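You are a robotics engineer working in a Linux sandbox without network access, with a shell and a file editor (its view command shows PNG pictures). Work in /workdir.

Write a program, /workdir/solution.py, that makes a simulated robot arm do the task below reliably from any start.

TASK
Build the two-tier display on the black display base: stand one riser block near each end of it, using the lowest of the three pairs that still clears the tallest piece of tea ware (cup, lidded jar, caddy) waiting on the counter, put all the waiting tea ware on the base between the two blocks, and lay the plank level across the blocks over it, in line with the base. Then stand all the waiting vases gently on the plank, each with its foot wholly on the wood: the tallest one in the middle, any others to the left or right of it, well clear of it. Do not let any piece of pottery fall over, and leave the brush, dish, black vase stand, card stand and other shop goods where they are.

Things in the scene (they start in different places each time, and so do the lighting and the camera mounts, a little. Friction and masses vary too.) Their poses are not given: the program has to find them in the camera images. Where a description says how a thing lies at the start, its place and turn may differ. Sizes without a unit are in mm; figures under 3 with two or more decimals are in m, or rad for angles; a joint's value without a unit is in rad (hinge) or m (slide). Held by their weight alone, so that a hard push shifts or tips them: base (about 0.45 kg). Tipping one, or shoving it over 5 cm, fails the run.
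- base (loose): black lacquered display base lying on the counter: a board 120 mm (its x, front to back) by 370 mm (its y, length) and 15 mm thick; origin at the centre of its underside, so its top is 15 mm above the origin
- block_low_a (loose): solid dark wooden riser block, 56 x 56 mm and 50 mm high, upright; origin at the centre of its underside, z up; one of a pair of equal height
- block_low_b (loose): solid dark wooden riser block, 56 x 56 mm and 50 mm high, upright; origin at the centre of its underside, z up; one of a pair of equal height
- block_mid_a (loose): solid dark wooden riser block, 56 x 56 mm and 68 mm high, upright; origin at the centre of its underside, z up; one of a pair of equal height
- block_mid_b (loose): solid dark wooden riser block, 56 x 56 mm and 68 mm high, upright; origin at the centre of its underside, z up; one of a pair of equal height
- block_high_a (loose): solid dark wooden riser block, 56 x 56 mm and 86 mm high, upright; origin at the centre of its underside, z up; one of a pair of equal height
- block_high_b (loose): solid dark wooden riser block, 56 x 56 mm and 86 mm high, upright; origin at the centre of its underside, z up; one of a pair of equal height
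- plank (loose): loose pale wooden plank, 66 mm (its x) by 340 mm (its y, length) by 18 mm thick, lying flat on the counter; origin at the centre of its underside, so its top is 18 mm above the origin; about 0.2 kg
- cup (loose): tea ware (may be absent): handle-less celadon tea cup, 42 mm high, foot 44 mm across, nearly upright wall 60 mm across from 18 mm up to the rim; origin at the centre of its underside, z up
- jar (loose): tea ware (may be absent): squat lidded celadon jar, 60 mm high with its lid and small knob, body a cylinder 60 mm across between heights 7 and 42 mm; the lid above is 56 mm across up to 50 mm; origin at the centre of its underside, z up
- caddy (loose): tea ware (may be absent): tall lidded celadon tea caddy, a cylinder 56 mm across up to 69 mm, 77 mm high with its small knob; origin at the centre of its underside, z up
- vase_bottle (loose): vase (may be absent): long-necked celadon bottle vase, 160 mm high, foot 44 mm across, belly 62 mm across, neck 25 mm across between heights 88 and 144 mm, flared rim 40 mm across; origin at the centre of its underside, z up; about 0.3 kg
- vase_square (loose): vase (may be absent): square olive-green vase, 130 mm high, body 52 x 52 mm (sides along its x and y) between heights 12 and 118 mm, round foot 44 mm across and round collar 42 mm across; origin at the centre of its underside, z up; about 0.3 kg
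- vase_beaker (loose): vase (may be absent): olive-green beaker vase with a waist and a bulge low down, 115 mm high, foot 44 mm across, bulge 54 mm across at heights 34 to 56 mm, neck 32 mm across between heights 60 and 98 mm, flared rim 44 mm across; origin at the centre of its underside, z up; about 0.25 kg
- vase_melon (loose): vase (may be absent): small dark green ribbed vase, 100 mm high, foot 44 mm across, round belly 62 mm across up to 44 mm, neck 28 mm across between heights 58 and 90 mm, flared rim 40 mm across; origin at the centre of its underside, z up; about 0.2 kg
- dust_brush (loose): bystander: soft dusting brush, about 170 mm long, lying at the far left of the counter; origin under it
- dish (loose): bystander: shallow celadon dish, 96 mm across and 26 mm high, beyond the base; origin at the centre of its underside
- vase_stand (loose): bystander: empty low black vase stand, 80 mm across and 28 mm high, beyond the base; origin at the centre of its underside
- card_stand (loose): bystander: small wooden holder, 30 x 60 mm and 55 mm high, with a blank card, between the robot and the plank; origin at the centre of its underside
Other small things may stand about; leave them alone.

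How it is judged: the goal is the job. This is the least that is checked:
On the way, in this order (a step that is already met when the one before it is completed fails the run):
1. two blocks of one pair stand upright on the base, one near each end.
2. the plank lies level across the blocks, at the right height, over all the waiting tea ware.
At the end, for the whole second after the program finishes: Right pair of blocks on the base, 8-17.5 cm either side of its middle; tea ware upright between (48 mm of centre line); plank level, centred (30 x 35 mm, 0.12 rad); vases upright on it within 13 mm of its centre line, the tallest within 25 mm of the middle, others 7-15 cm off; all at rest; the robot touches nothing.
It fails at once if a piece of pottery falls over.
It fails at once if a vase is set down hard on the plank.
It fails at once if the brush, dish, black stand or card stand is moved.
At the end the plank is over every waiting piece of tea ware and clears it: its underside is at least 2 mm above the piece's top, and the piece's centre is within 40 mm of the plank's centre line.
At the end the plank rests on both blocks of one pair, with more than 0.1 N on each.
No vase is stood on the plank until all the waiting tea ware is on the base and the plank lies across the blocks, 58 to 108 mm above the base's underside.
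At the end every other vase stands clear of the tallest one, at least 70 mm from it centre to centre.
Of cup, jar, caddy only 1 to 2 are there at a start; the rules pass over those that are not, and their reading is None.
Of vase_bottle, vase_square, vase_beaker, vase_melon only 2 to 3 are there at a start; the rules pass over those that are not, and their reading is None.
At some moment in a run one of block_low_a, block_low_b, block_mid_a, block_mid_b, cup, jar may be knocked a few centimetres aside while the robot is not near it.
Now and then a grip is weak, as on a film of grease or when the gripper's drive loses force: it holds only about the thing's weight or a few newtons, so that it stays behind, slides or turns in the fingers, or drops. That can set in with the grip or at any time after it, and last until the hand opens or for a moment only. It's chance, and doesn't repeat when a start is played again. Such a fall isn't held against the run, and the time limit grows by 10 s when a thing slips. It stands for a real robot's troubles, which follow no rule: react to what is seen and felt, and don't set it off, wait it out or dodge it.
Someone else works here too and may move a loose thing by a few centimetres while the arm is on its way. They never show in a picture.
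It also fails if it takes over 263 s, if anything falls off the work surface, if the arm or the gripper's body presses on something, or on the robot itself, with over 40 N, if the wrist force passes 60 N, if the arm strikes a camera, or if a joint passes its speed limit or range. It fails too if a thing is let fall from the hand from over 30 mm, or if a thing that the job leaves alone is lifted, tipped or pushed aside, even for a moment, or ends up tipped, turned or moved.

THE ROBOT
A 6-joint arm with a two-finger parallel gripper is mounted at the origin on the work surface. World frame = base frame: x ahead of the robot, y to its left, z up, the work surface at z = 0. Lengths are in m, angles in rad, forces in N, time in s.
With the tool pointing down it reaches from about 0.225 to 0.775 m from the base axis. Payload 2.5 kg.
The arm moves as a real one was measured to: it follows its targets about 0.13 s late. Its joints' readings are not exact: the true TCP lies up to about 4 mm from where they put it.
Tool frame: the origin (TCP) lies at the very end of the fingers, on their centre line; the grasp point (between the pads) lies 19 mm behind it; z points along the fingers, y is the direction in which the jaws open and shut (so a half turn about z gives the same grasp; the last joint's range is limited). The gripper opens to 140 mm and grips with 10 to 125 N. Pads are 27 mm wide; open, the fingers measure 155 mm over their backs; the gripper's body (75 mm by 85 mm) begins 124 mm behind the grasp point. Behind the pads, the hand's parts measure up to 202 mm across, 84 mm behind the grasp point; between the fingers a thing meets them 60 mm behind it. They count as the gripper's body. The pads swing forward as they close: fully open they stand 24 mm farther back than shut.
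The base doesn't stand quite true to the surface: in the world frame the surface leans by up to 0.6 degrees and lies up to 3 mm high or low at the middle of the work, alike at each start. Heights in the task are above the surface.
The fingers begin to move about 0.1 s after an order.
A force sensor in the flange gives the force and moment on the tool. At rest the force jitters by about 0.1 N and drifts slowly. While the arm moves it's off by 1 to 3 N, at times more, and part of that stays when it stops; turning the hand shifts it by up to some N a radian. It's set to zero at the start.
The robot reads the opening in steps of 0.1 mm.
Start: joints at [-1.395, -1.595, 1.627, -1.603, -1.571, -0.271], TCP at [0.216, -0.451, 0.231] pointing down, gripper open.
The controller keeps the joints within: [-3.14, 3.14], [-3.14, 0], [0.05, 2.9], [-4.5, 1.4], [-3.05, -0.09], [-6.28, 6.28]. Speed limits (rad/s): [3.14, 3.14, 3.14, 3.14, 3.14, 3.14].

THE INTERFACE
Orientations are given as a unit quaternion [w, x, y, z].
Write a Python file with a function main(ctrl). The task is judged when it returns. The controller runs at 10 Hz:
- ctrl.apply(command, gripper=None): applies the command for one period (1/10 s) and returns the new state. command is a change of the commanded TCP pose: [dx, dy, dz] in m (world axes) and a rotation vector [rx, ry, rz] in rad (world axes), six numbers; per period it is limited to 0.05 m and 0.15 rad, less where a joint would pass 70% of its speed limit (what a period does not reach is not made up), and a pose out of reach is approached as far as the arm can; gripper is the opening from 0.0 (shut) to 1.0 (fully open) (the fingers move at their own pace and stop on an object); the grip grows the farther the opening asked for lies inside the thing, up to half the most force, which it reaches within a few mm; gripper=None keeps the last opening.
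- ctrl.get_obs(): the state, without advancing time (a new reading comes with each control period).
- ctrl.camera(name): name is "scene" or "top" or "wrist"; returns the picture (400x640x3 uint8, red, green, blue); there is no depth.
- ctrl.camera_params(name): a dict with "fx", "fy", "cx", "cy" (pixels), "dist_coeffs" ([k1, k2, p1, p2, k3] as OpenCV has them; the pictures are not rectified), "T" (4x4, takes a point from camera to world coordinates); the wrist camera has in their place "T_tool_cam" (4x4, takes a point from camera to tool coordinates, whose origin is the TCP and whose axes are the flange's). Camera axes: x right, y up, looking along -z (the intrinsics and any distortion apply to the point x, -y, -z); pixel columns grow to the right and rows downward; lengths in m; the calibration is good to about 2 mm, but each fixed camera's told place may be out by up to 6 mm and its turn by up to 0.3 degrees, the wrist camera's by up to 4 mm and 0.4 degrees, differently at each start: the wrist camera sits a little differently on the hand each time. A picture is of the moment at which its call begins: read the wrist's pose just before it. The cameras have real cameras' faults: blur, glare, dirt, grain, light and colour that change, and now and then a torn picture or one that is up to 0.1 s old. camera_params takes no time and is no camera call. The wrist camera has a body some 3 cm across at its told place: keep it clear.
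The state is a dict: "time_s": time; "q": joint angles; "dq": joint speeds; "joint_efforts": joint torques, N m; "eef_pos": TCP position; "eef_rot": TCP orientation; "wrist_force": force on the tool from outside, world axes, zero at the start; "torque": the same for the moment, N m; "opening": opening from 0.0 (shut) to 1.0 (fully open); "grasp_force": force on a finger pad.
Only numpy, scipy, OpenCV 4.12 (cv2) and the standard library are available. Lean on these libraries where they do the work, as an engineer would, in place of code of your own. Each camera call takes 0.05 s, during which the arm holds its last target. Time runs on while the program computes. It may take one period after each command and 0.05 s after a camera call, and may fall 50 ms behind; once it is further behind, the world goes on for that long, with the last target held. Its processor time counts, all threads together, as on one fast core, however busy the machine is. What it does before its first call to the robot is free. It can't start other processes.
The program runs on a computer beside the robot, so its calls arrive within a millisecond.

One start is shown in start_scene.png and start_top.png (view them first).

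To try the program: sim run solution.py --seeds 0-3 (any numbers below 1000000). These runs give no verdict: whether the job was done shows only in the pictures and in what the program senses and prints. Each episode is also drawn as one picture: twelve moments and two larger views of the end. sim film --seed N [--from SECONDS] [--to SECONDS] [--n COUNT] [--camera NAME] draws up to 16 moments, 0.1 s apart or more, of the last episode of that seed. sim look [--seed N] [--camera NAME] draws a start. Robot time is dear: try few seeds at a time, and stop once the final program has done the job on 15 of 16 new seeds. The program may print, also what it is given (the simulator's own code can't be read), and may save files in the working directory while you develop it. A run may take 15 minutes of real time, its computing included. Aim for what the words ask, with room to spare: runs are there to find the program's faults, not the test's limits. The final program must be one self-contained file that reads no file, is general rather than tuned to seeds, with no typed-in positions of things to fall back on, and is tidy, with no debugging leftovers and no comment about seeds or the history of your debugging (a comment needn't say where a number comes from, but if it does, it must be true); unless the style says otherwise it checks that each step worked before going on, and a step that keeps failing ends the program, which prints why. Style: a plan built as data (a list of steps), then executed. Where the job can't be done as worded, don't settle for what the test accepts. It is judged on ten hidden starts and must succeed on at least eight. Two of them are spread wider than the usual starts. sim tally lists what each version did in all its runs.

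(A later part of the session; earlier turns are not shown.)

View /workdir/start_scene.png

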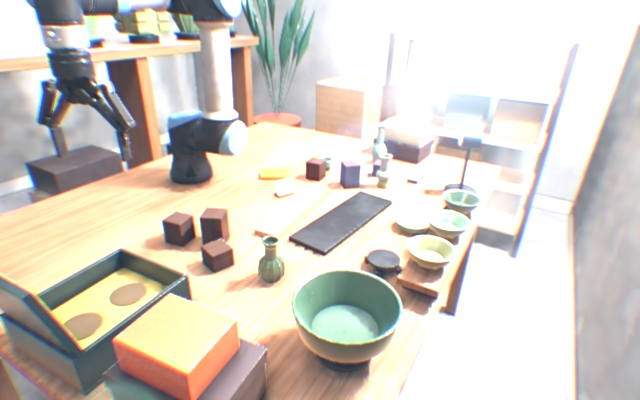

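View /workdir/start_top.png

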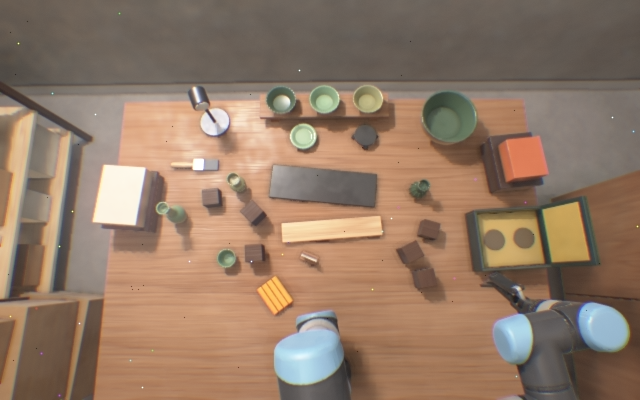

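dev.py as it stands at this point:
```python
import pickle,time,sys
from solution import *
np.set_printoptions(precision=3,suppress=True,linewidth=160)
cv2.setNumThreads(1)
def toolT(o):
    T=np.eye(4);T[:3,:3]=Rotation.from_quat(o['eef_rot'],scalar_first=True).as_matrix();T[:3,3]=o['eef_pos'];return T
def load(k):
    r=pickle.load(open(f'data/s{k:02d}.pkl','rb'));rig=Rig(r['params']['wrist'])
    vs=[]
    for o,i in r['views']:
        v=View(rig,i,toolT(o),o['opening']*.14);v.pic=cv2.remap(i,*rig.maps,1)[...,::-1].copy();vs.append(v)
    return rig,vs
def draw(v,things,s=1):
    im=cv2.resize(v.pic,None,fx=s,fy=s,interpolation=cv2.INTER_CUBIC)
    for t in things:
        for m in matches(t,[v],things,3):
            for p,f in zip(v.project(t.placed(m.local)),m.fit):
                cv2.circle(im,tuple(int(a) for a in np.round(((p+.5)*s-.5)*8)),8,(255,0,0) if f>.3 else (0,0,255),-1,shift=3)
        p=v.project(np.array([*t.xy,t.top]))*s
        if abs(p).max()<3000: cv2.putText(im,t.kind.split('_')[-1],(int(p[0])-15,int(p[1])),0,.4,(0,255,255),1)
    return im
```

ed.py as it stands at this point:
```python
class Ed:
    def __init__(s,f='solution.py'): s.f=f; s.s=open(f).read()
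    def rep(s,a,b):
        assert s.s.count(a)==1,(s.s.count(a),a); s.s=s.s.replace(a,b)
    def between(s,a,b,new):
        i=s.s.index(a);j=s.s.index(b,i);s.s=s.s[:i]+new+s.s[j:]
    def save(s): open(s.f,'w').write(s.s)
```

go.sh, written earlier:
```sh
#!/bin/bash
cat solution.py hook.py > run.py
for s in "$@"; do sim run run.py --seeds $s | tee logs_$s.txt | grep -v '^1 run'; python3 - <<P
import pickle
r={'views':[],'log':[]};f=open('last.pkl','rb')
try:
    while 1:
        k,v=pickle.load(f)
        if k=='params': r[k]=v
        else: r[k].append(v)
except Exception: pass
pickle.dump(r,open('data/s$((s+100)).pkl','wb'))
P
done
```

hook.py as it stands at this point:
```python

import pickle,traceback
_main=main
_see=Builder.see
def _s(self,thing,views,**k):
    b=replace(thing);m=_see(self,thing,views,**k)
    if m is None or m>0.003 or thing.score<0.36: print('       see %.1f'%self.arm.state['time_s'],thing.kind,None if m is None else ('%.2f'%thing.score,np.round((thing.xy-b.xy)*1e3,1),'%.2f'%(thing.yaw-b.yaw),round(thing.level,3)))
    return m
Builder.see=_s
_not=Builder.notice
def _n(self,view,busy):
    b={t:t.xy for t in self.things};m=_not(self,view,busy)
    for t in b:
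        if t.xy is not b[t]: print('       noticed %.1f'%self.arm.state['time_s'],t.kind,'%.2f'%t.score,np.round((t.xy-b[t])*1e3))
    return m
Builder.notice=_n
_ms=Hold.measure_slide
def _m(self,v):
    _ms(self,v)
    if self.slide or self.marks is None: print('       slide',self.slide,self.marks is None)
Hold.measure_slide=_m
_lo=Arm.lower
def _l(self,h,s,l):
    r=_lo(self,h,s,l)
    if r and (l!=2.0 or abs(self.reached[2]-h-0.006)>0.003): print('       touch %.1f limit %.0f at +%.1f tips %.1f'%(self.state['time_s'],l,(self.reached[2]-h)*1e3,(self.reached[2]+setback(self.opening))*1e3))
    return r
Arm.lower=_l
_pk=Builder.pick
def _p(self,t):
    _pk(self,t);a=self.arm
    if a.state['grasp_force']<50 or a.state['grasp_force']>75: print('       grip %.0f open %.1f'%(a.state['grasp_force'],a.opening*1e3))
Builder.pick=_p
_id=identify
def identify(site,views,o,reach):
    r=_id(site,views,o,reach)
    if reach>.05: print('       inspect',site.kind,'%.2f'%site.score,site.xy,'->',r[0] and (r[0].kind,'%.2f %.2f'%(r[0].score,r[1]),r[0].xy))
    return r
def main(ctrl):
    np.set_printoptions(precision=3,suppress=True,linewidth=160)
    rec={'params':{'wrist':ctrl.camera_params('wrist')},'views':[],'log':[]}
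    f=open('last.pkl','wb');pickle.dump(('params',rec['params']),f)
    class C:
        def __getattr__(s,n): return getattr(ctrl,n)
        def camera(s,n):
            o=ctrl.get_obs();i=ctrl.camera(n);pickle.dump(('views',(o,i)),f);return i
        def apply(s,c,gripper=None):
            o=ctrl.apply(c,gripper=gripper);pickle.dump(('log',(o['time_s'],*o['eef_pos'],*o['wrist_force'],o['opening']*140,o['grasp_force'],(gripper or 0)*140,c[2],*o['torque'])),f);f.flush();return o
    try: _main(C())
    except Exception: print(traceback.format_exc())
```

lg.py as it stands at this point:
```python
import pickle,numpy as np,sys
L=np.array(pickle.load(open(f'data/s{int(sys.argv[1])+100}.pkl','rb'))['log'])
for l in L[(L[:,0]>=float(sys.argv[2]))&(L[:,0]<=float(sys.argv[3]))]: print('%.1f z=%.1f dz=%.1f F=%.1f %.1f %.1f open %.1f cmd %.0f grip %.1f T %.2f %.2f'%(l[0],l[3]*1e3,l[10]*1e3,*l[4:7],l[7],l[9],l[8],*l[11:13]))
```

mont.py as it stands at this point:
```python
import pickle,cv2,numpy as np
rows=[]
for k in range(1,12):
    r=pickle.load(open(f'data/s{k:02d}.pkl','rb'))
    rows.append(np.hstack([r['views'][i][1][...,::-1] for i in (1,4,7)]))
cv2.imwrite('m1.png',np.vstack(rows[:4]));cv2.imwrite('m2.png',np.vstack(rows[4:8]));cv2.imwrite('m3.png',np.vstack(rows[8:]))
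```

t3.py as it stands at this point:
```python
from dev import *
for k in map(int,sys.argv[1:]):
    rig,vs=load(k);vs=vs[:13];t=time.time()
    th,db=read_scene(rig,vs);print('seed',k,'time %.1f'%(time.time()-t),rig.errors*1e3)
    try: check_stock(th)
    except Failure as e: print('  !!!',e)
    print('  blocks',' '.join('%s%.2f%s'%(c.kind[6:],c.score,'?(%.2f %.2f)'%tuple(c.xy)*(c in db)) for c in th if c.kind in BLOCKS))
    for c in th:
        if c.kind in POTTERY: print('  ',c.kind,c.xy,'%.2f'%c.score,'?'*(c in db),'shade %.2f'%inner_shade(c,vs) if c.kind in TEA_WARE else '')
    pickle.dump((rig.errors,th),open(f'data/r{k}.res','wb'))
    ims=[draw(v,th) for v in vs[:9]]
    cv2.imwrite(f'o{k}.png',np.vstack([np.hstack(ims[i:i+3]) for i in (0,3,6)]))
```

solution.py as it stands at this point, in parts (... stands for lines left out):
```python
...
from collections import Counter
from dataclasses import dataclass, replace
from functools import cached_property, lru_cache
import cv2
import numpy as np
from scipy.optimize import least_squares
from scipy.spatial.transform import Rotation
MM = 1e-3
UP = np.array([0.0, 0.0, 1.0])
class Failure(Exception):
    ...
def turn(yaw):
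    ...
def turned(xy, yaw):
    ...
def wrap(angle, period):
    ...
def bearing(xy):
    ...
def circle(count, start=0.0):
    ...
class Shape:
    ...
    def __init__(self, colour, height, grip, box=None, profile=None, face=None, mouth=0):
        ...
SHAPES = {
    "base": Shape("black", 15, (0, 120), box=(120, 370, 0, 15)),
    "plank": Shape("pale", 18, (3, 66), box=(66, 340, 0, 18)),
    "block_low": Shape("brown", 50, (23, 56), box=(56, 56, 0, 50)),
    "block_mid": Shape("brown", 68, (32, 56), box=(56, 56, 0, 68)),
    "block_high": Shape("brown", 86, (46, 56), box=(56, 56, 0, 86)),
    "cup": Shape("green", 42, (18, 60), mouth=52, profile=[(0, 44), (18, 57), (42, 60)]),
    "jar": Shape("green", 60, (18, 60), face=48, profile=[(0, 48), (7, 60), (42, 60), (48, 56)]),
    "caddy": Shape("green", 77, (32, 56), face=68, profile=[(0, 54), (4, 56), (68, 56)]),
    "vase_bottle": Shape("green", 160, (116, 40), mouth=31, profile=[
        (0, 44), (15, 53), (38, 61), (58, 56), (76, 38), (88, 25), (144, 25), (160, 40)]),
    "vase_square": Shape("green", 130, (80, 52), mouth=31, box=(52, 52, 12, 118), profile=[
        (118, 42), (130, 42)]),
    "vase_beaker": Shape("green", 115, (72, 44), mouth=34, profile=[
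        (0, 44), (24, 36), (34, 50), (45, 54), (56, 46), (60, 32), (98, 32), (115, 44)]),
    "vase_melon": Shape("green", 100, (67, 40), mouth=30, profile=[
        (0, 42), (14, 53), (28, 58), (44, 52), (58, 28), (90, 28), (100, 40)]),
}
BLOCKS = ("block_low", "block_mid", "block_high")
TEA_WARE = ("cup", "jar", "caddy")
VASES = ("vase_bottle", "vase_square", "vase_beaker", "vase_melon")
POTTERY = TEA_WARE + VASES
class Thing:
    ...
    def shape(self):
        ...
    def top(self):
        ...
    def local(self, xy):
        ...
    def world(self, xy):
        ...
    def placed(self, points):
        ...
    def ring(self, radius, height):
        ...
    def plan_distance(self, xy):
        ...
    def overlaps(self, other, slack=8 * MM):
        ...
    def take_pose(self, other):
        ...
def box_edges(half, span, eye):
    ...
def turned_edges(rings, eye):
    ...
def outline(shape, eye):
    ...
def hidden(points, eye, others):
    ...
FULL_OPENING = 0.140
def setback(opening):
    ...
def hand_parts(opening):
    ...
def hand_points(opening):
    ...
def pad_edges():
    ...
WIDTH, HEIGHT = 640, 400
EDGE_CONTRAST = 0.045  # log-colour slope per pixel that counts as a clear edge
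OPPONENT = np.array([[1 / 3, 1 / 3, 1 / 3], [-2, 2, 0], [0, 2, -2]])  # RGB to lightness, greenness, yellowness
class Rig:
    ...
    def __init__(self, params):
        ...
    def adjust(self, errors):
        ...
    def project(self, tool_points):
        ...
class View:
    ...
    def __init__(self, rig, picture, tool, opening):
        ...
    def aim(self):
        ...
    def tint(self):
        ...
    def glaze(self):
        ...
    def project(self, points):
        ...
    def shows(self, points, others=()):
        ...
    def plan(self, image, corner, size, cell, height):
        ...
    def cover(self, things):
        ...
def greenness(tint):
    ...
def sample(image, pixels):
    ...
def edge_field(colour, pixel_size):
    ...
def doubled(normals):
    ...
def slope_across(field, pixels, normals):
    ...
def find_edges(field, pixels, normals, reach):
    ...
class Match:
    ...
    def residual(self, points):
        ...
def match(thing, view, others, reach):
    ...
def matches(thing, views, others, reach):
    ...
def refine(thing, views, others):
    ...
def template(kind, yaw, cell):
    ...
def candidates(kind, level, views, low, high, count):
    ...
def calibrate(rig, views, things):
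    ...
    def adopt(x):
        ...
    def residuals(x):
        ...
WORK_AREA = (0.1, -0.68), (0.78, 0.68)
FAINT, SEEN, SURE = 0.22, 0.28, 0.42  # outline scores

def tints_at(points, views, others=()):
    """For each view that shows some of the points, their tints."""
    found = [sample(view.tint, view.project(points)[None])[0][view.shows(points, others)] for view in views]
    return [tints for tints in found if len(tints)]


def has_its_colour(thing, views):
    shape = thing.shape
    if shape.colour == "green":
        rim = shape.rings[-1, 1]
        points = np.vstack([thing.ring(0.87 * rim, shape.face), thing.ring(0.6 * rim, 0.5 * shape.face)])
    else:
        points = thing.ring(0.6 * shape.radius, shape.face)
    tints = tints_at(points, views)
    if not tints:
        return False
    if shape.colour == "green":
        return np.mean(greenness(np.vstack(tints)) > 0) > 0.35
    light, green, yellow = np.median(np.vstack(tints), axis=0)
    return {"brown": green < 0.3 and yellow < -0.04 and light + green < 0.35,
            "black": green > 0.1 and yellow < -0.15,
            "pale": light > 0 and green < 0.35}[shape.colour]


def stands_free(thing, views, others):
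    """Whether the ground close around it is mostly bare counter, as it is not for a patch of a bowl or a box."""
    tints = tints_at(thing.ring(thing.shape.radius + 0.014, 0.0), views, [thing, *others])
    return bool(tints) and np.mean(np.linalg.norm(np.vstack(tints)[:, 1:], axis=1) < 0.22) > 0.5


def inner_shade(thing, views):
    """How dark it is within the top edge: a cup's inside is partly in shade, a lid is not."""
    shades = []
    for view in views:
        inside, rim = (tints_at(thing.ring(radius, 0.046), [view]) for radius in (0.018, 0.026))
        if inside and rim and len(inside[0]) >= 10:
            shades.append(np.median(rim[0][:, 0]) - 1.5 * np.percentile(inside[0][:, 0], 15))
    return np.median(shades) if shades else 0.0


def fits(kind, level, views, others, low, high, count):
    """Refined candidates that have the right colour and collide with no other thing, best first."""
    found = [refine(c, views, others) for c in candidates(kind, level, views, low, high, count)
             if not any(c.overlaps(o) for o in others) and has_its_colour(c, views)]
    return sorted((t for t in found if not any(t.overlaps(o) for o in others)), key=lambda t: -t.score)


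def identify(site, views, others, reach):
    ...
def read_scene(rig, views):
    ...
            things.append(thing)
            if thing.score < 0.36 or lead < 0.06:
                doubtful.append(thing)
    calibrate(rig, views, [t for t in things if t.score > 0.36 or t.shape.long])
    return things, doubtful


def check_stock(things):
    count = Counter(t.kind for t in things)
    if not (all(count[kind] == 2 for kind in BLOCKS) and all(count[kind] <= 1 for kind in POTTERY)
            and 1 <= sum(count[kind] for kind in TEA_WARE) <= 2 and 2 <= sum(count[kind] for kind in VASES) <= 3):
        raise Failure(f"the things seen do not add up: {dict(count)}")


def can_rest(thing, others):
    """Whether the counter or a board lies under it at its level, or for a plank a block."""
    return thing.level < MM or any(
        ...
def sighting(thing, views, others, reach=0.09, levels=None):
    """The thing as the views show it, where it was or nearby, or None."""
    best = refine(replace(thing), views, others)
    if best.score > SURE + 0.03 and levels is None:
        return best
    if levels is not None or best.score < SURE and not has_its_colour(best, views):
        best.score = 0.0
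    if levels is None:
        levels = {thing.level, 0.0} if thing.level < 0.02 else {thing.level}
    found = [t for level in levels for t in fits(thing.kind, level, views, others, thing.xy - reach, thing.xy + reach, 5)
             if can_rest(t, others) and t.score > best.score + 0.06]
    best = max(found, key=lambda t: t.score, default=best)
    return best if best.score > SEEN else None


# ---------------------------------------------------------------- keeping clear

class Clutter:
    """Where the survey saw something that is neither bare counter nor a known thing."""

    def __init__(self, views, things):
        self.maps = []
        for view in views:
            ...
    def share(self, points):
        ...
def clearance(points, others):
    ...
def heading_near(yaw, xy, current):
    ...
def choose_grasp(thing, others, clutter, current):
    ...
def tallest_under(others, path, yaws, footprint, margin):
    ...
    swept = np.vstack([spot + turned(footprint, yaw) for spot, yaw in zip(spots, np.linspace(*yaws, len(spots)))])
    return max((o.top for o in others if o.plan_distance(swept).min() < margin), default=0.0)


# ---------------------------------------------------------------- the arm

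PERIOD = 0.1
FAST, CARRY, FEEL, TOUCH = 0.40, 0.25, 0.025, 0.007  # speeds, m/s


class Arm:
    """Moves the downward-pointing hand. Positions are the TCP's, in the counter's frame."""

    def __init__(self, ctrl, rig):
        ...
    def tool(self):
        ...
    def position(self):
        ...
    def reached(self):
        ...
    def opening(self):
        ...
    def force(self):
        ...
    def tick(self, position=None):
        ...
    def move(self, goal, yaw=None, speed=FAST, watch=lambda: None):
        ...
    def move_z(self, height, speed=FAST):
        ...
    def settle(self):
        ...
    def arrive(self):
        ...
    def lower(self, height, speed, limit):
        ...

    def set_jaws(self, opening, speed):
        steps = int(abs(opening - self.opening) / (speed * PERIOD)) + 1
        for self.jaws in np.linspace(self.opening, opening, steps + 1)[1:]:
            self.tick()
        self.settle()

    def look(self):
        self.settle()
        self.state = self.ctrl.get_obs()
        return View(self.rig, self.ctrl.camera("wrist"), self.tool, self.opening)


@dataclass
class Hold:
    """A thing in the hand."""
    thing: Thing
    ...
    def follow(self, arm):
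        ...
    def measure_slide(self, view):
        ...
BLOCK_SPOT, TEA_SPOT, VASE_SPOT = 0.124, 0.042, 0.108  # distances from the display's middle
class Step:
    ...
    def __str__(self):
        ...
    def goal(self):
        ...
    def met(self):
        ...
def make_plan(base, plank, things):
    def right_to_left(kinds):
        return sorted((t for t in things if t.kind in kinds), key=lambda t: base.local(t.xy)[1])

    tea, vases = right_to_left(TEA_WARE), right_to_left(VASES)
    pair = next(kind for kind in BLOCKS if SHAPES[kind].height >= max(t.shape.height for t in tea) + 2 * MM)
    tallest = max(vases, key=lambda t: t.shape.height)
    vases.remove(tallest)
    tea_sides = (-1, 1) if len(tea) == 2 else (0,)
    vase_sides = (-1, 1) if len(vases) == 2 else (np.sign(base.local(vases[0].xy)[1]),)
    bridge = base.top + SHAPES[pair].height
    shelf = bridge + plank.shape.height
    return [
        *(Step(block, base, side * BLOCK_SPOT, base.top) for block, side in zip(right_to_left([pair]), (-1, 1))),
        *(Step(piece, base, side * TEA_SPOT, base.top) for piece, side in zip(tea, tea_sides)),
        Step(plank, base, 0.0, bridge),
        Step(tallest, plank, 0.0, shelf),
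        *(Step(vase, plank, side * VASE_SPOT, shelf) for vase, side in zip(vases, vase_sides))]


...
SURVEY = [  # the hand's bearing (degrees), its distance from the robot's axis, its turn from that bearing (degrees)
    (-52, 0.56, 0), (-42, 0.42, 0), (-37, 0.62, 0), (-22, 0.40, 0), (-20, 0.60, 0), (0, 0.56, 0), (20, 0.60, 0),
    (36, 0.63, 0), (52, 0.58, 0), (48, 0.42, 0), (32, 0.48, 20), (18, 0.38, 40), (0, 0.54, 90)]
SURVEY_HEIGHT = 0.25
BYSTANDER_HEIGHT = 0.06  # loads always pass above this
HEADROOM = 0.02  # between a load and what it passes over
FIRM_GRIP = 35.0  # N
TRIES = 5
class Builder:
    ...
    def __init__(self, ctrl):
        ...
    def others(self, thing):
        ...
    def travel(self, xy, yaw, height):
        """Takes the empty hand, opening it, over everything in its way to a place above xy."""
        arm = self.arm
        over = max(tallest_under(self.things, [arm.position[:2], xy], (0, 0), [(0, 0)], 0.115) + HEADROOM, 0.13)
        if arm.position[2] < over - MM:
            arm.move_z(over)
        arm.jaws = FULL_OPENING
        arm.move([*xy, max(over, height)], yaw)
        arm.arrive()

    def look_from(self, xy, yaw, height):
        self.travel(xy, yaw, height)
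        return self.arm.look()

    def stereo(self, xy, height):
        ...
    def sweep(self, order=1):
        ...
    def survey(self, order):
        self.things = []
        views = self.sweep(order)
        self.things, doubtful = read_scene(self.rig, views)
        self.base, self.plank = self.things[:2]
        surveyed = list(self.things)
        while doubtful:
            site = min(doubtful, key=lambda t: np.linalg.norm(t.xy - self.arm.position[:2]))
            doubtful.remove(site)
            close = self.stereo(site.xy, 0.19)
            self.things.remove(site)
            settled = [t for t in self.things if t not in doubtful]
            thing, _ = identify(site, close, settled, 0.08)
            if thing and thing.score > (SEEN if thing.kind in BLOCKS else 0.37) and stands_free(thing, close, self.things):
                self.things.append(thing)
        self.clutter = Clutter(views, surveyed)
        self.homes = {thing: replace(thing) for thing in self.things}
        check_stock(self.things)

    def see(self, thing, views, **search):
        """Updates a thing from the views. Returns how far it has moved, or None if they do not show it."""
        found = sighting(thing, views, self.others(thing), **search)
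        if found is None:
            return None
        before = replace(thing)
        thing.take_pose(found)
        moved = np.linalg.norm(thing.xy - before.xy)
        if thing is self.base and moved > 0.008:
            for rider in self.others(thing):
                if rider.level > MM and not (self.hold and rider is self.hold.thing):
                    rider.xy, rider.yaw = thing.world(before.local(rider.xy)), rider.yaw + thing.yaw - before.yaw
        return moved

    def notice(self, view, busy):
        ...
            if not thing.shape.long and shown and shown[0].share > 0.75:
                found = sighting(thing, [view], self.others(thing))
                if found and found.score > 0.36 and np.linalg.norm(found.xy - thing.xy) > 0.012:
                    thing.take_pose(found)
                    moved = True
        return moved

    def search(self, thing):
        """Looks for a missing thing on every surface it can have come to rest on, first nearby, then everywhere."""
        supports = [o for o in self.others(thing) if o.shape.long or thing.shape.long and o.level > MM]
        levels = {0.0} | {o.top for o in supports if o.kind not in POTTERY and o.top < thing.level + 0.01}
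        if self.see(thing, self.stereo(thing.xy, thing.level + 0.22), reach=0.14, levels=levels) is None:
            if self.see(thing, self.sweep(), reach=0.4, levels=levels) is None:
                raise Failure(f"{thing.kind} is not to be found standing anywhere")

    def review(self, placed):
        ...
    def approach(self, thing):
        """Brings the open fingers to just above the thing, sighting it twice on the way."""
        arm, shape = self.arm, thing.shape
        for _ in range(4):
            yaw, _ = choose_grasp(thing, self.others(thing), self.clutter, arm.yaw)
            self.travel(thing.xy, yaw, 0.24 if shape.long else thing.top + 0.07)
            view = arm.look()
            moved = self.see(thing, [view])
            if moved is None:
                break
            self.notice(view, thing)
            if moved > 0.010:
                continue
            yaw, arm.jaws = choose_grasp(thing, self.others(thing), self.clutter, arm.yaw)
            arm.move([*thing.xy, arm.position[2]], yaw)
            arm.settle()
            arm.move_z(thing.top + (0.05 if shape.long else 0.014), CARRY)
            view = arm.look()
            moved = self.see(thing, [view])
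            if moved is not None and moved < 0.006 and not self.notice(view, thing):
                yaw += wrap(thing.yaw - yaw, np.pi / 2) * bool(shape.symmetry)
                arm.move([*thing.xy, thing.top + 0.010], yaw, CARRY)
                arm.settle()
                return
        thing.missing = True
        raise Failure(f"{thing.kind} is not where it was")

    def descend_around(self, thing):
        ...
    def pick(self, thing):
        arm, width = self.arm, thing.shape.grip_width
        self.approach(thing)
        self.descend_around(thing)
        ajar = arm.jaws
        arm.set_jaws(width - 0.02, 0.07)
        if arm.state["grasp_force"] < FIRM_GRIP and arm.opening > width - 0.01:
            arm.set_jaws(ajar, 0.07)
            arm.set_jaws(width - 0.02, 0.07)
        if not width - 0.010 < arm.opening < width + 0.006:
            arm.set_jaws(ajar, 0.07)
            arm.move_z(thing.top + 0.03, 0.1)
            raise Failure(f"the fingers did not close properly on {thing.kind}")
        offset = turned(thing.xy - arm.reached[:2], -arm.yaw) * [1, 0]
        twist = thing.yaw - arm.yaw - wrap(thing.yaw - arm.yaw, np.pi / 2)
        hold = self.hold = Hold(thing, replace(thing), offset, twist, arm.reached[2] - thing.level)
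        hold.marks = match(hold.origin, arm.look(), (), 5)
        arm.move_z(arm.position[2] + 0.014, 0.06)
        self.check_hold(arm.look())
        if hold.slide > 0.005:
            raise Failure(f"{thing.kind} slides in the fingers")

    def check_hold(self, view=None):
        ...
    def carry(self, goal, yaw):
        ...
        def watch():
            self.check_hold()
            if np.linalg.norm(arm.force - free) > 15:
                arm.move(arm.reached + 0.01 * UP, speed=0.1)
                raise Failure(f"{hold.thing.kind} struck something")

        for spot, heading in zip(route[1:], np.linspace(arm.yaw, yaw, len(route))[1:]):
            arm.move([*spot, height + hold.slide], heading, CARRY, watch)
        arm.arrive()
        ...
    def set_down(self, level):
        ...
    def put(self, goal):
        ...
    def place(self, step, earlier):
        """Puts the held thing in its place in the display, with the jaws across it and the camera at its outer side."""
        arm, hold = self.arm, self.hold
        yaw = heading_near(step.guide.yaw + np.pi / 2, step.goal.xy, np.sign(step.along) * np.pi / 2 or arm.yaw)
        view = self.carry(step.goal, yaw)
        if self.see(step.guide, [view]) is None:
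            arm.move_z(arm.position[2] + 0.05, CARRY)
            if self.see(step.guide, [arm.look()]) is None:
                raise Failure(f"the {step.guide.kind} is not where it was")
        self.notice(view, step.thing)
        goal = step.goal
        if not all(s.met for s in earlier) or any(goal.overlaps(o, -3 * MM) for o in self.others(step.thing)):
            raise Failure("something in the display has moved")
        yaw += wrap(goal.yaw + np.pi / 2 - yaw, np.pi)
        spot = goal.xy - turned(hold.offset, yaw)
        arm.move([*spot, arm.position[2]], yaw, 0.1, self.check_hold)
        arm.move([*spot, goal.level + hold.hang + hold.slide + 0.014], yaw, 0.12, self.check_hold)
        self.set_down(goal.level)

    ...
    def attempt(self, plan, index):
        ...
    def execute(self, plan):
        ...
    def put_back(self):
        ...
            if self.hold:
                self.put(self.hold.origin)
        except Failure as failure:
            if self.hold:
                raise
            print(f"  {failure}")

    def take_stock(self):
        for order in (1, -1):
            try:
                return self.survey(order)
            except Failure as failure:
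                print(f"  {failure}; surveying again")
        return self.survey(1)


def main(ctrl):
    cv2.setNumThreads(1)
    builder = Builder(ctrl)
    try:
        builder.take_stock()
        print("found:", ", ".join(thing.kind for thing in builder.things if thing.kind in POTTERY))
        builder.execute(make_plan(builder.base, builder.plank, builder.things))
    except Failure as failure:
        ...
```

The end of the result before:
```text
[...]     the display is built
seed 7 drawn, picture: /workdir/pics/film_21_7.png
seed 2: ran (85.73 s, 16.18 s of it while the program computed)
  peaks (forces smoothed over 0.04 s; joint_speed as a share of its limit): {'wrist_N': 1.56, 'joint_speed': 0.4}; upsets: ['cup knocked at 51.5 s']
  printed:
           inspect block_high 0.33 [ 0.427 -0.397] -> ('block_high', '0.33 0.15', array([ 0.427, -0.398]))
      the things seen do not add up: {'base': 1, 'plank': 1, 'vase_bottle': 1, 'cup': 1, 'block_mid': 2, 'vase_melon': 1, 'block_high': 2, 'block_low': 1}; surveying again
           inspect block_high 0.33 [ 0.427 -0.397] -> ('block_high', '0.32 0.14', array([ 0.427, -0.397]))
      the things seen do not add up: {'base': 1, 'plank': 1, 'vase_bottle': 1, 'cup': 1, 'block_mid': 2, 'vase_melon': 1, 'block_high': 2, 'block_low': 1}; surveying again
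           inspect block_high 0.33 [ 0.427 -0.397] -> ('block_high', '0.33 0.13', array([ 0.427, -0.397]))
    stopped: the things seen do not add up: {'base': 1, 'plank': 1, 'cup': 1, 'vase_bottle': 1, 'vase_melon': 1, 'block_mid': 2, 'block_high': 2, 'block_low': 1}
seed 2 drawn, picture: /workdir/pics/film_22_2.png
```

```bash
cd /workdir; wc -l solution.py; cat > t6.py <<'E'
from dev import *
rig,vs=load(102);vs=vs[:13]
th,db=read_scene(rig,vs)
for kind in BLOCKS:
    for c in candidates(kind,0,vs,(.3,.1),(.48,.3),2):
        refine(c,vs,th);print(kind,c.xy,c.score,has_its_colour(c,vs),stands_free(c,vs,th),[np.median(t,axis=0).round(2) for t in tints_at(c.ring(.017,c.top),vs)])
ims=[draw(v,th) for v in vs[4:]]
cv2.imwrite('m1.png',np.vstack([np.hstack(ims[i:i+3]) for i in (0,3,6)]))
E
python3 t6.py
```

View /workdir/m1.png

View /workdir/pics/film_21_7.png

```text
1243 solution.py
block_low [0.376 0.202] 0.37345874300492043 True False [array([-0.13,  0.19, -0.39], dtype=float32), array([-0.09,  0.16, -0.28], dtype=float32), array([-0.1 ,  0.16, -0.33], dtype=float32)]
block_low [0.375 0.184] 0.21822575314039497 True False [array([-0.15,  0.23, -0.39], dtype=float32), array([-0.13,  0.2 , -0.29], dtype=float32), array([-0.13,  0.19, -0.36], dtype=float32), array([-0.28,  0.17, -0.32], dtype=float32)]
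block_mid [0.376 0.201] 0.27604760009143103 True False [array([-0.14,  0.22, -0.4 ], dtype=float32), array([-0.1 ,  0.16, -0.28], dtype=float32), array([-0.1 ,  0.15, -0.33], dtype=float32)]
block_mid [0.371 0.167] 0.1742877343849075 True True [array([ 0.06,  0.13, -0.25], dtype=float32), array([-0.11,  0.12, -0.16], dtype=float32), array([-0.15,  0.2 , -0.35], dtype=float32), array([-0.21,  0.11, -0.21], dtype=float32)]
block_high [0.376 0.2  ] 0.24099367253277965 True False [array([-0.13,  0.23, -0.39], dtype=float32), array([-0.15,  0.18, -0.27], dtype=float32), array([-0.11,  0.15, -0.33], dtype=float32)]
block_high [0.303 0.159] 0.1746280208096419 False False [array([-0.09, -0.04, -0.02], dtype=float32), array([-0.05, -0.18,  0.22], dtype=float32), array([-0.  , -0.28,  0.66], dtype=float32), array([ 0.09, -0.35,  0.98], dtype=float32)]
```

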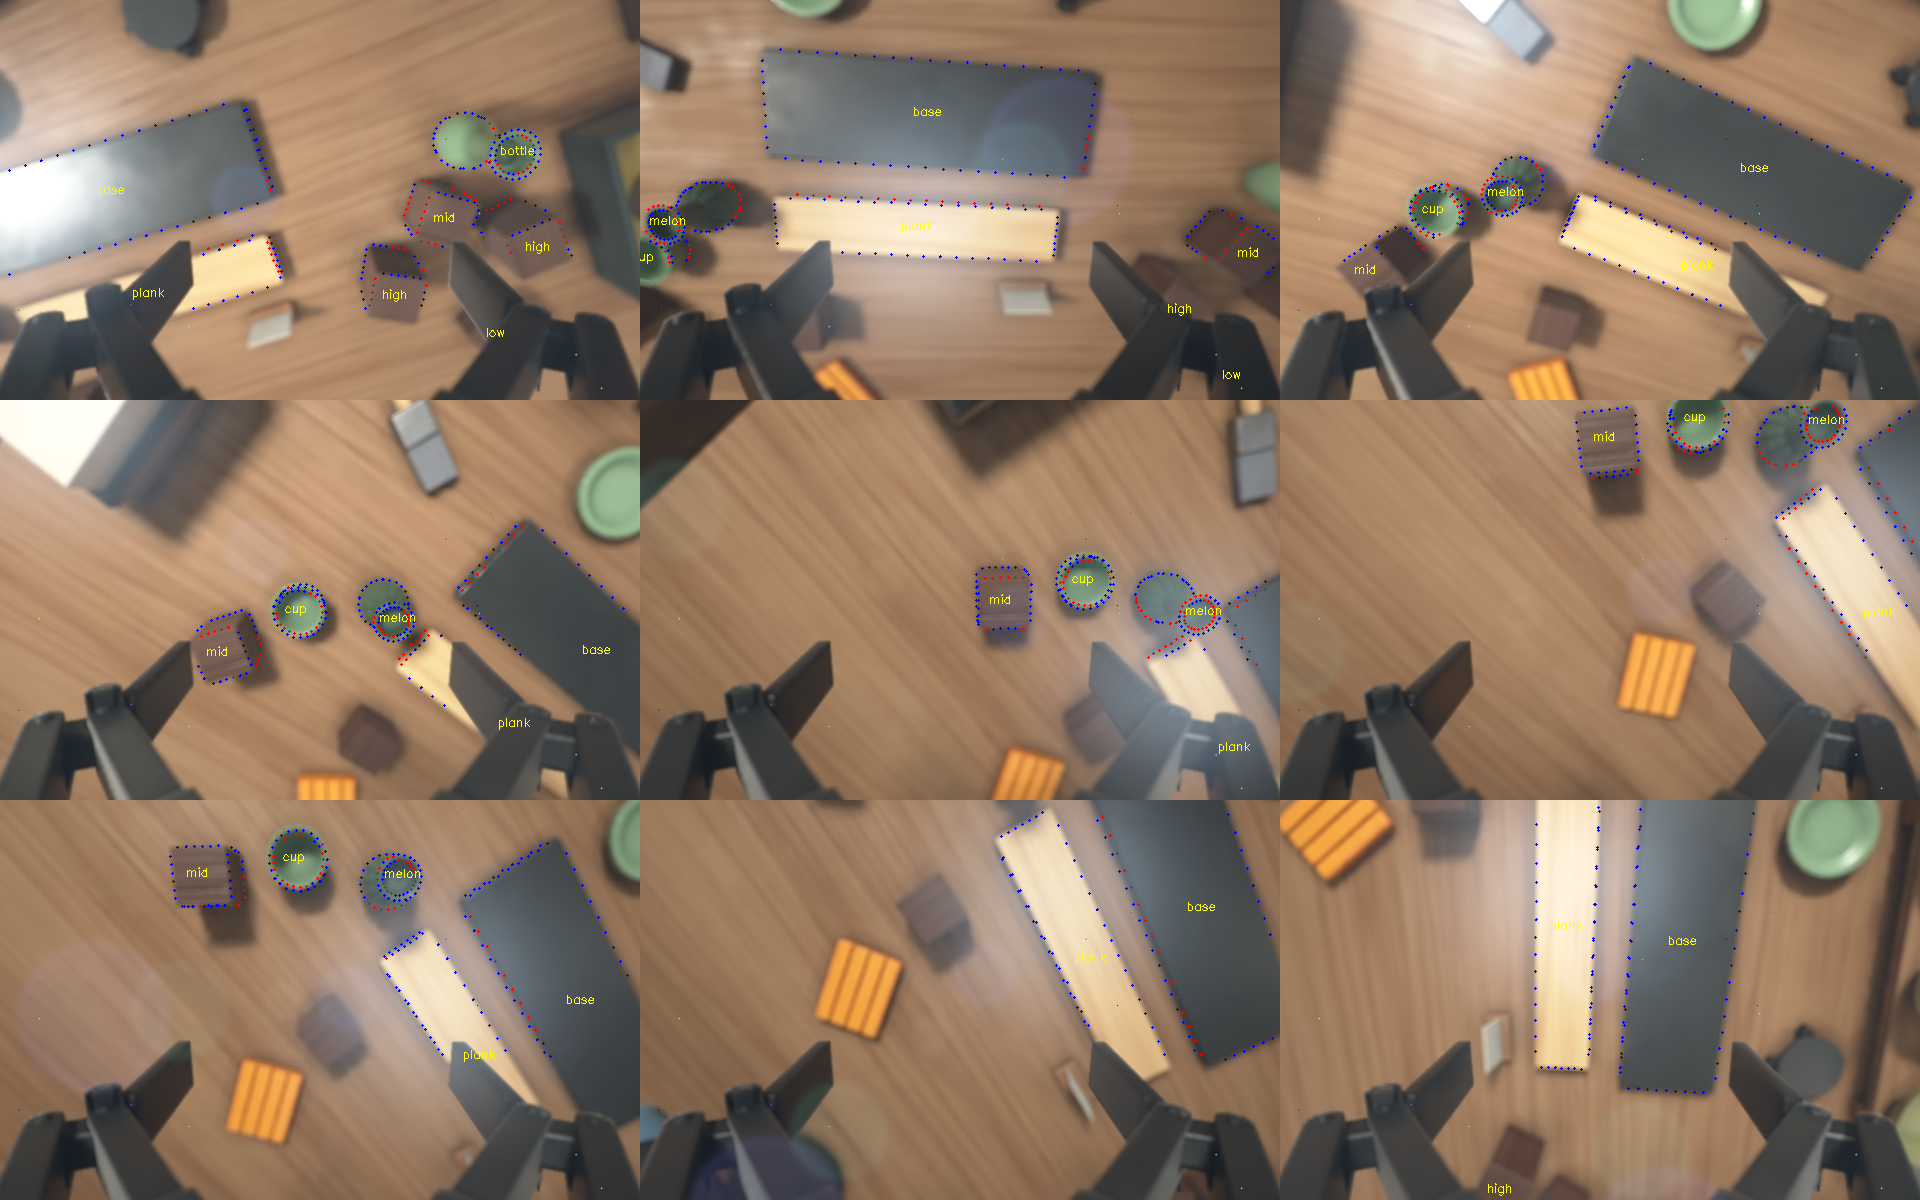

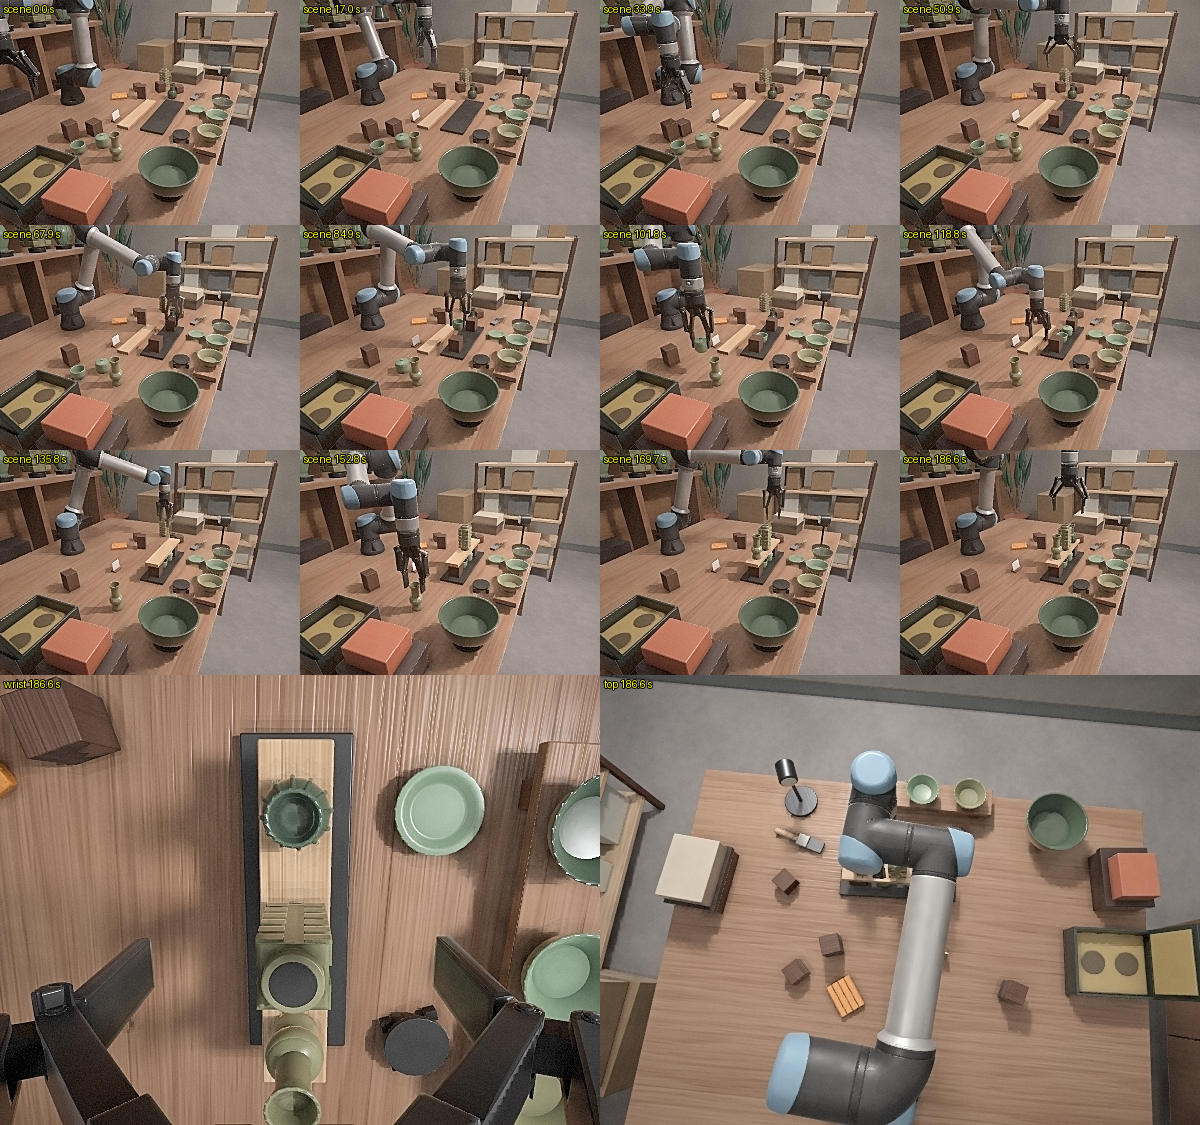

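```bash
cd /workdir; python3 lg.py 7 76.5 88 | awk 'NR%3==0'; python3 - <<'E'
from ed import Ed
e=Ed()
e.between("def has_its_colour","    if not tints:",'''def has_its_colour(thing, views, others):
    shape = thing.shape
    if shape.colour == "green":
        rim = shape.rings[-1, 1]
        points = np.vstack([thing.ring(0.87 * rim, shape.face), thing.ring(0.6 * rim, 0.5 * shape.face)])
    else:
        points = thing.placed(np.c_[0.7 * shape.half * circle(12), np.full(12, shape.face)])
    tints = tints_at(points, views, [o for o in others if o.top > thing.top and o.plan_distance(thing.xy) < 0.2])
''')
e.rep("and has_its_colour(c, views)]","and has_its_colour(c, views, others)]")
e.rep("has_its_colour(best, views)","has_its_colour(best, views, others)")
e.between("def stands_free","def inner_shade",'''def stands_free(thing, views, others):
    """False for a middling fit with little bare counter around it, such as a patch of a bowl or a box."""
    tints = tints_at(thing.ring(thing.shape.radius + 0.014, 0.0), views, [thing, *others])
    hazy_wood = np.array([0.07, -0.09])
    bare = [np.linalg.norm(t[:, 1:] - hazy_wood, axis=1) < 0.28 for t in tints]
    return thing.score > SURE or bool(bare) and np.concatenate(bare).mean() > 0.5


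''')
e.rep('''def check_stock(things):
    count = Counter(t.kind for t in things)
    if not (all(count[kind] == 2 for kind in BLOCKS) and all(count[kind] <= 1 for kind in POTTERY)
            and 1 <= sum(count[kind] for kind in TEA_WARE) <= 2 and 2 <= sum(count[kind] for kind in VASES) <= 3):
        raise''','''def pair_for(things):
    """The lowest kind of block that clears the tallest tea ware among the things."""
    tallest = max(t.shape.height for t in things if t.kind in TEA_WARE)
    return next(kind for kind in BLOCKS if SHAPES[kind].height >= tallest + 2 * MM)


def check_stock(things, every_pair):
    count = Counter(t.kind for t in things)
    if not (1 <= sum(count[kind] for kind in TEA_WARE) <= 2 and 2 <= sum(count[kind] for kind in VASES) <= 3
            and all(count[kind] <= 1 for kind in POTTERY)
            and all(count[kind] == 2 for kind in (BLOCKS if every_pair else [pair_for(things)]))):
        raise''')
e.rep("    pair = next(kind for kind in BLOCKS if SHAPES[kind].height >= max(t.shape.height for t in tea) + 2 * MM)\n","    pair = pair_for(tea)\n")
e.rep("        check_stock(self.things)\n","")
e.between("    def take_stock","def main",'''    def take_stock(self):
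        """Surveys until the things found add up. Only the first survey has to account for the spare blocks."""
        for attempt, order in enumerate((1, -1, 1)):
            try:
                self.survey(order)
                return check_stock(self.things, every_pair=attempt == 0)
            except Failure as failure:
                print(f"  {failure}")
        raise Failure("the survey keeps failing")


''')
e.rep('''# ---------------------------------------------------------------- keeping clear
''','''def displaced(thing, view, others):
    """The thing where the view shows it, if that is clearly not where it was, or else None."""
    stay, found = refine(replace(thing), [view], others), sighting(thing, [view], others)
    if found and np.linalg.norm(found.xy - thing.xy) > 0.012 and found.score > min(max(0.36, stay.score + 0.1), SURE):
        return found
    return None


# ---------------------------------------------------------------- keeping clear
''')
e.between("    def see(self","    def search(",'''    def update(self, thing, found):
        """Takes over a new pose. What stands on the base goes along with it. Returns the distance moved."""
        before = replace(thing)
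        thing.take_pose(found)
        moved = np.linalg.norm(thing.xy - before.xy)
        if thing is self.base and moved > 0.008:
            for rider in self.others(thing):
                if rider.level > MM and not (self.hold and rider is self.hold.thing):
                    rider.xy, rider.yaw = thing.world(before.local(rider.xy)), rider.yaw + thing.yaw - before.yaw
        return moved

    def see(self, thing, views, **search):
        """Updates a thing from the views. Returns how far it has moved, or None if they do not show it."""
        found = sighting(thing, views, self.others(thing), **search)
        return self.update(thing, found) if found else None

    def notice(self, view, busy, guide=None):
        """Updates the guide, and any small thing bar the one being handled, if the view shows it displaced."""
        moved = False
        for thing in self.others(busy):
            shown = matches(thing, [view], self.things, 3)
            if thing is guide or not thing.shape.long and shown and shown[0].share > 0.75:
                if found := displaced(thing, view, self.others(thing)):
                    self.update(thing, found)
                    moved = True
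        return moved

''')
e.between("        view = self.carry(step.goal, yaw)","        goal = step.goal\n",'''        self.notice(self.carry(step.goal, yaw), step.thing, step.guide)
''')
e.rep("FAST, CARRY, FEEL, TOUCH = 0.40, 0.25,","FAST, CARRY, FEEL, TOUCH = 0.45, 0.28,")
e.rep('''        self.travel(xy, yaw, height)
        return self.arm.look()''','''        self.travel(xy, yaw, height)
        return self.arm.picture()''')
e.rep('''    def look(self):
        self.settle()
        self.state = self.ctrl.get_obs()
        return View(self.rig, self.ctrl.camera("wrist"), self.tool, self.opening)
''','''    def picture(self):
        self.state = self.ctrl.get_obs()
        return View(self.rig, self.ctrl.camera("wrist"), self.tool, self.opening)

    def look(self):
        self.settle()
        return self.picture()
''')
e.rep('''            self.travel(thing.xy, yaw, 0.24 if shape.long else thing.top + 0.07)
            view = arm.look()
''','''            view = self.look_from(thing.xy, yaw, 0.24 if shape.long else thing.top + 0.07)
''')
e.rep('''        arm.arrive()
        view = arm.look()''','''        arm.arrive()
        view = arm.picture()''')
e.rep("match(hold.origin, arm.look(), (), 5)","match(hold.origin, arm.picture(), (), 5)")
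e.save()
e=Ed('hook.py')
e.rep("def _n(self,view,busy):","def _n(self,view,*a):");e.rep("_not(self,view,busy)","_not(self,view,*a)")
e.rep("i=ctrl.camera(n);pickle.dump(('views',(o,i)),f)","i=ctrl.camera(n);pickle.dump(('views',(o,cv2.imencode('.jpg',i,[1,98,cv2.IMWRITE_JPEG_SAMPLING_FACTOR,cv2.IMWRITE_JPEG_SAMPLING_FACTOR_444])[1])),f)")
e.save()
e=Ed('go.sh');e.rep("import pickle","import pickle,cv2");e.rep("        else: r[k]","        elif k=='views': r[k].append((v[0],cv2.imdecode(v[1],1)))\n        else: r[k]");e.save()
E
sed -i 's/check_stock(th)/check_stock(th,True)/' t3.py; export OMP_NUM_THREADS=1 OPENBLAS_NUM_THREADS=1; python3 t3.py 100 102 104 107 111 3 6 8 9| cut -c1-200
```

```text
76.7 z=20.5 dz=-2.5 F=-3.3 -0.1 0.5 open 84.0 cmd 84 grip 0.0 T -0.00 0.07
77.0 z=13.6 dz=0.0 F=-4.4 -0.9 0.3 open 84.0 cmd 84 grip 0.0 T -0.00 0.09
77.3 z=12.7 dz=0.0 F=-3.9 -0.1 1.1 open 77.7 cmd 71 grip 0.0 T 0.02 0.08
77.6 z=12.9 dz=0.0 F=-3.8 -0.1 2.8 open 59.3 cmd 53 grip 12.7 T 0.09 0.15
77.9 z=12.8 dz=0.0 F=-3.4 -1.1 0.3 open 59.4 cmd 40 grip 11.0 T -0.08 -0.02
78.2 z=12.7 dz=0.0 F=-3.5 -1.0 0.5 open 65.8 cmd 72 grip 0.0 T -0.01 0.09
78.5 z=12.7 dz=0.0 F=-3.7 -0.9 0.3 open 84.0 cmd 84 grip 0.0 T -0.02 0.09
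78.8 z=12.7 dz=0.0 F=-3.8 -0.8 0.7 open 77.7 cmd 71 grip 0.0 T -0.01 0.09
79.1 z=12.8 dz=0.0 F=-4.3 -0.6 2.1 open 59.3 cmd 53 grip 12.7 T 0.09 0.21
79.4 z=13.0 dz=0.0 F=-2.4 -2.2 2.0 open 58.1 cmd 40 grip 37.9 T -0.20 -0.16
79.8 z=13.0 dz=0.9 F=-3.0 -1.5 0.4 open 58.5 cmd 40 grip 30.8 T -0.10 0.00
80.1 z=18.7 dz=3.5 F=-4.1 -0.1 -1.3 open 58.5 cmd 40 grip 30.7 T 0.00 0.08
80.4 z=26.1 dz=0.0 F=-3.2 -0.8 -0.7 open 58.5 cmd 40 grip 30.7 T -0.02 0.07
80.7 z=30.1 dz=9.7 F=-4.1 -0.5 -2.1 open 58.5 cmd 40 grip 30.7 T -0.01 0.08
81.0 z=66.8 dz=17.1 F=-4.6 0.7 -1.4 open 58.5 cmd 40 grip 30.7 T 0.01 0.09
81.3 z=108.5 dz=3.4 F=-4.0 -0.7 -0.1 open 58.5 cmd 40 grip 30.7 T -0.03 0.06
81.6 z=115.7 dz=0.0 F=-3.6 -0.1 -2.0 open 58.5 cmd 40 grip 30.7 T -0.01 0.06
82.0 z=115.8 dz=-0.0 F=-3.1 -0.6 -1.5 open 58.5 cmd 40 grip 30.7 T -0.05 0.09
82.3 z=115.8 dz=-0.0 F=-3.6 -0.6 -1.1 open 58.5 cmd 40 grip 30.7 T -0.06 0.10
82.6 z=115.7 dz=-0.0 F=-5.2 0.2 -1.5 open 58.5 cmd 40 grip 30.7 T -0.04 0.09
82.9 z=115.7 dz=-0.0 F=-3.9 -0.5 -0.4 open 58.5 cmd 40 grip 30.7 T -0.04 0.09
83.2 z=115.7 dz=-0.0 F=-2.0 -0.3 0.4 open 58.5 cmd 40 grip 30.7 T -0.04 0.05
83.5 z=115.7 dz=-0.0 F=-2.2 -0.3 -2.0 open 58.5 cmd 40 grip 30.7 T 0.03 0.05
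83.8 z=115.6 dz=-0.0 F=-0.7 -0.8 -1.1 open 58.5 cmd 40 grip 30.7 T 0.02 0.04
84.1 z=115.6 dz=-0.0 F=-1.2 -1.0 0.0 open 58.5 cmd 40 grip 30.7 T 0.04 0.00
84.4 z=115.5 dz=-0.0 F=-1.1 -1.5 -0.8 open 58.5 cmd 40 grip 30.7 T 0.01 -0.01
84.7 z=115.4 dz=-0.0 F=-1.4 0.3 -0.6 open 58.5 cmd 40 grip 30.7 T 0.03 -0.00
85.0 z=115.4 dz=-0.0 F=0.3 -2.0 -1.1 open 58.5 cmd 40 grip 30.7 T 0.02 -0.02
85.3 z=115.4 dz=-0.0 F=0.1 -0.8 -0.9 open 58.5 cmd 40 grip 30.7 T 0.02 -0.03
85.6 z=115.4 dz=0.0 F=-0.3 -1.1 0.0 open 58.5 cmd 40 grip 30.7 T -0.02 0.00
85.9 z=115.4 dz=-0.0 F=-0.3 -1.0 -0.3 open 58.5 cmd 40 grip 30.7 T -0.03 -0.01
86.2 z=113.5 dz=-5.3 F=-0.1 -0.7 -0.5 open 58.5 cmd 40 grip 30.7 T -0.02 0.00
86.5 z=92.3 dz=-11.4 F=-0.1 -1.0 -0.7 open 58.5 cmd 40 grip 30.7 T 0.00 -0.02
86.8 z=59.8 dz=-8.2 F=-0.4 -1.4 -0.0 open 58.5 cmd 40 grip 30.7 T -0.01 -0.02
87.1 z=42.4 dz=0.0 F=-1.0 -1.2 -1.7 open 58.5 cmd 40 grip 30.7 T 0.01 0.02
87.4 z=41.1 dz=-2.5 F=0.3 -1.4 -0.4 open 58.5 cmd 40 grip 30.7 T -0.02 -0.01
87.7 z=34.7 dz=-1.5 F=0.7 -1.2 -0.8 open 58.5 cmd 40 grip 30.7 T -0.01 -0.02
seed 100 time 4.9 [ 2.798 -1.048  4.085 -5.139 -0.735  2.552 -4.11   2.358 -2.441]
  !!! the things seen do not add up: {'base': 1, 'plank': 1, 'vase_bottle': 1, 'jar': 1, 'block_high': 2, 'block_mid': 2, 'block_low': 2, 'vase_melon': 2}
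  blocks high0.51 mid0.50 low0.50 mid0.50 low0.46 high0.45
   vase_bottle [ 0.602 -0.324] 0.58  
   jar [ 0.311 -0.361] 0.56  shade -0.09
   vase_melon [0.586 0.279] 0.48  
   vase_melon [0.461 0.53 ] 0.26 ? 
seed 102 time 5.0 [ 3.64  -0.245  1.828  0.431 -0.214 -2.103 -2.026  4.132  0.201]
  blocks mid0.47 high0.40 low0.38 mid0.36 low0.35?(0.38 0.20) high0.33?(0.43 -0.40)
   vase_bottle [ 0.555 -0.365] 0.56  
   cup [0.466 0.371] 0.53  shade 0.56
   vase_melon [0.529 0.297] 0.42  
seed 104 time 4.9 [-0.316  0.369 -0.657 -2.057  1.644  3.695 -3.746 -1.239  0.543]
  blocks mid0.54 high0.47 high0.46 low0.45 mid0.44 low0.44
   jar [ 0.412 -0.424] 0.60  shade -0.14
   vase_square [0.491 0.504] 0.57  
   vase_beaker [ 0.633 -0.271] 0.50  
seed 107 time 5.9 [ 0.652  1.618  2.793  0.458  3.119  4.094 -2.171 -2.715  0.49 ]
  blocks low0.58 mid0.51 high0.48?(0.39 0.23) mid0.45 low0.40 high0.34?(0.31 -0.32)
   jar [ 0.481 -0.312] 0.62  shade -0.08
   vase_square [0.438 0.479] 0.57  
   cup [ 0.415 -0.393] 0.52  shade 0.72
   vase_beaker [ 0.586 -0.356] 0.48  
   vase_melon [0.573 0.293] 0.46  
seed 111 time 5.2 [ 4.506 -0.811  0.549  2.828 -1.893 -0.145 -2.995  2.057  0.898]
  blocks mid0.55 high0.54 high0.53 low0.53 low0.52 mid0.49
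   caddy [0.416 0.414] 0.70  shade 0.01
   vase_beaker [0.48  0.487] 0.61  
   vase_square [ 0.57  -0.375] 0.54  
seed 3 time 5.3 [-0.227 -0.198  4.019 -3.054  3.71  -1.502 -3.018  5.783  2.959]
  !!! the things seen do not add up: {'base': 1, 'plank': 1, 'caddy': 1, 'cup': 1, 'vase_square': 1, 'vase_beaker': 1, 'block_low': 2, 'block_high': 2, 'block_mid': 2, 'vase_melon': 1, 'jar': 1}
  blocks low0.50 high0.50 high0.48 mid0.47 mid0.46 low0.34?(0.55 0.42)
   caddy [0.365 0.434] 0.63  shade -0.15
   cup [ 0.377 -0.26 ] 0.58  shade 0.68
   vase_square [0.448 0.493] 0.56  
   vase_beaker [0.659 0.291] 0.51  
   vase_melon [ 0.623 -0.3  ] 0.47  
   jar [0.648 0.37 ] 0.25 ? shade 0.04
seed 6 time 4.9 [ 1.078 -0.694  4.752 -2.037  0.444  2.299 -3.426  8.816  3.371]
  blocks mid0.48 low0.47 mid0.45 high0.42 high0.40 low0.37
   caddy [0.533 0.386] 0.67  shade -0.03
   vase_square [0.526 0.491] 0.59  
   cup [0.519 0.27 ] 0.51  shade 0.63
   vase_beaker [0.625 0.306] 0.51  
   vase_melon [ 0.345 -0.511] 0.23 ? 
seed 8 time 4.8 [ 1.324  2.488  2.796  4.361  2.478 -4.372 -2.517  3.691  4.969]
  blocks mid0.59 low0.57 high0.56 low0.52 mid0.51 high0.45?(0.42 0.37)
   cup [ 0.355 -0.427] 0.54  shade 0.67
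   vase_bottle [0.604 0.298] 0.52  
   vase_square [0.435 0.52 ] 0.47  
seed 9 time 5.0 [ 0.696 -1.167  3.81  -0.467 -2.672 -0.169 -3.624  6.206 -1.359]
  blocks low0.56 high0.55 high0.54 low0.54 mid0.48?(0.35 0.43) mid0.48
   caddy [0.417 0.243] 0.70  shade -0.05
   vase_beaker [ 0.606 -0.226] 0.52  
   cup [0.513 0.418] 0.44  shade 0.54
   vase_bottle [0.463 0.505] 0.42
```

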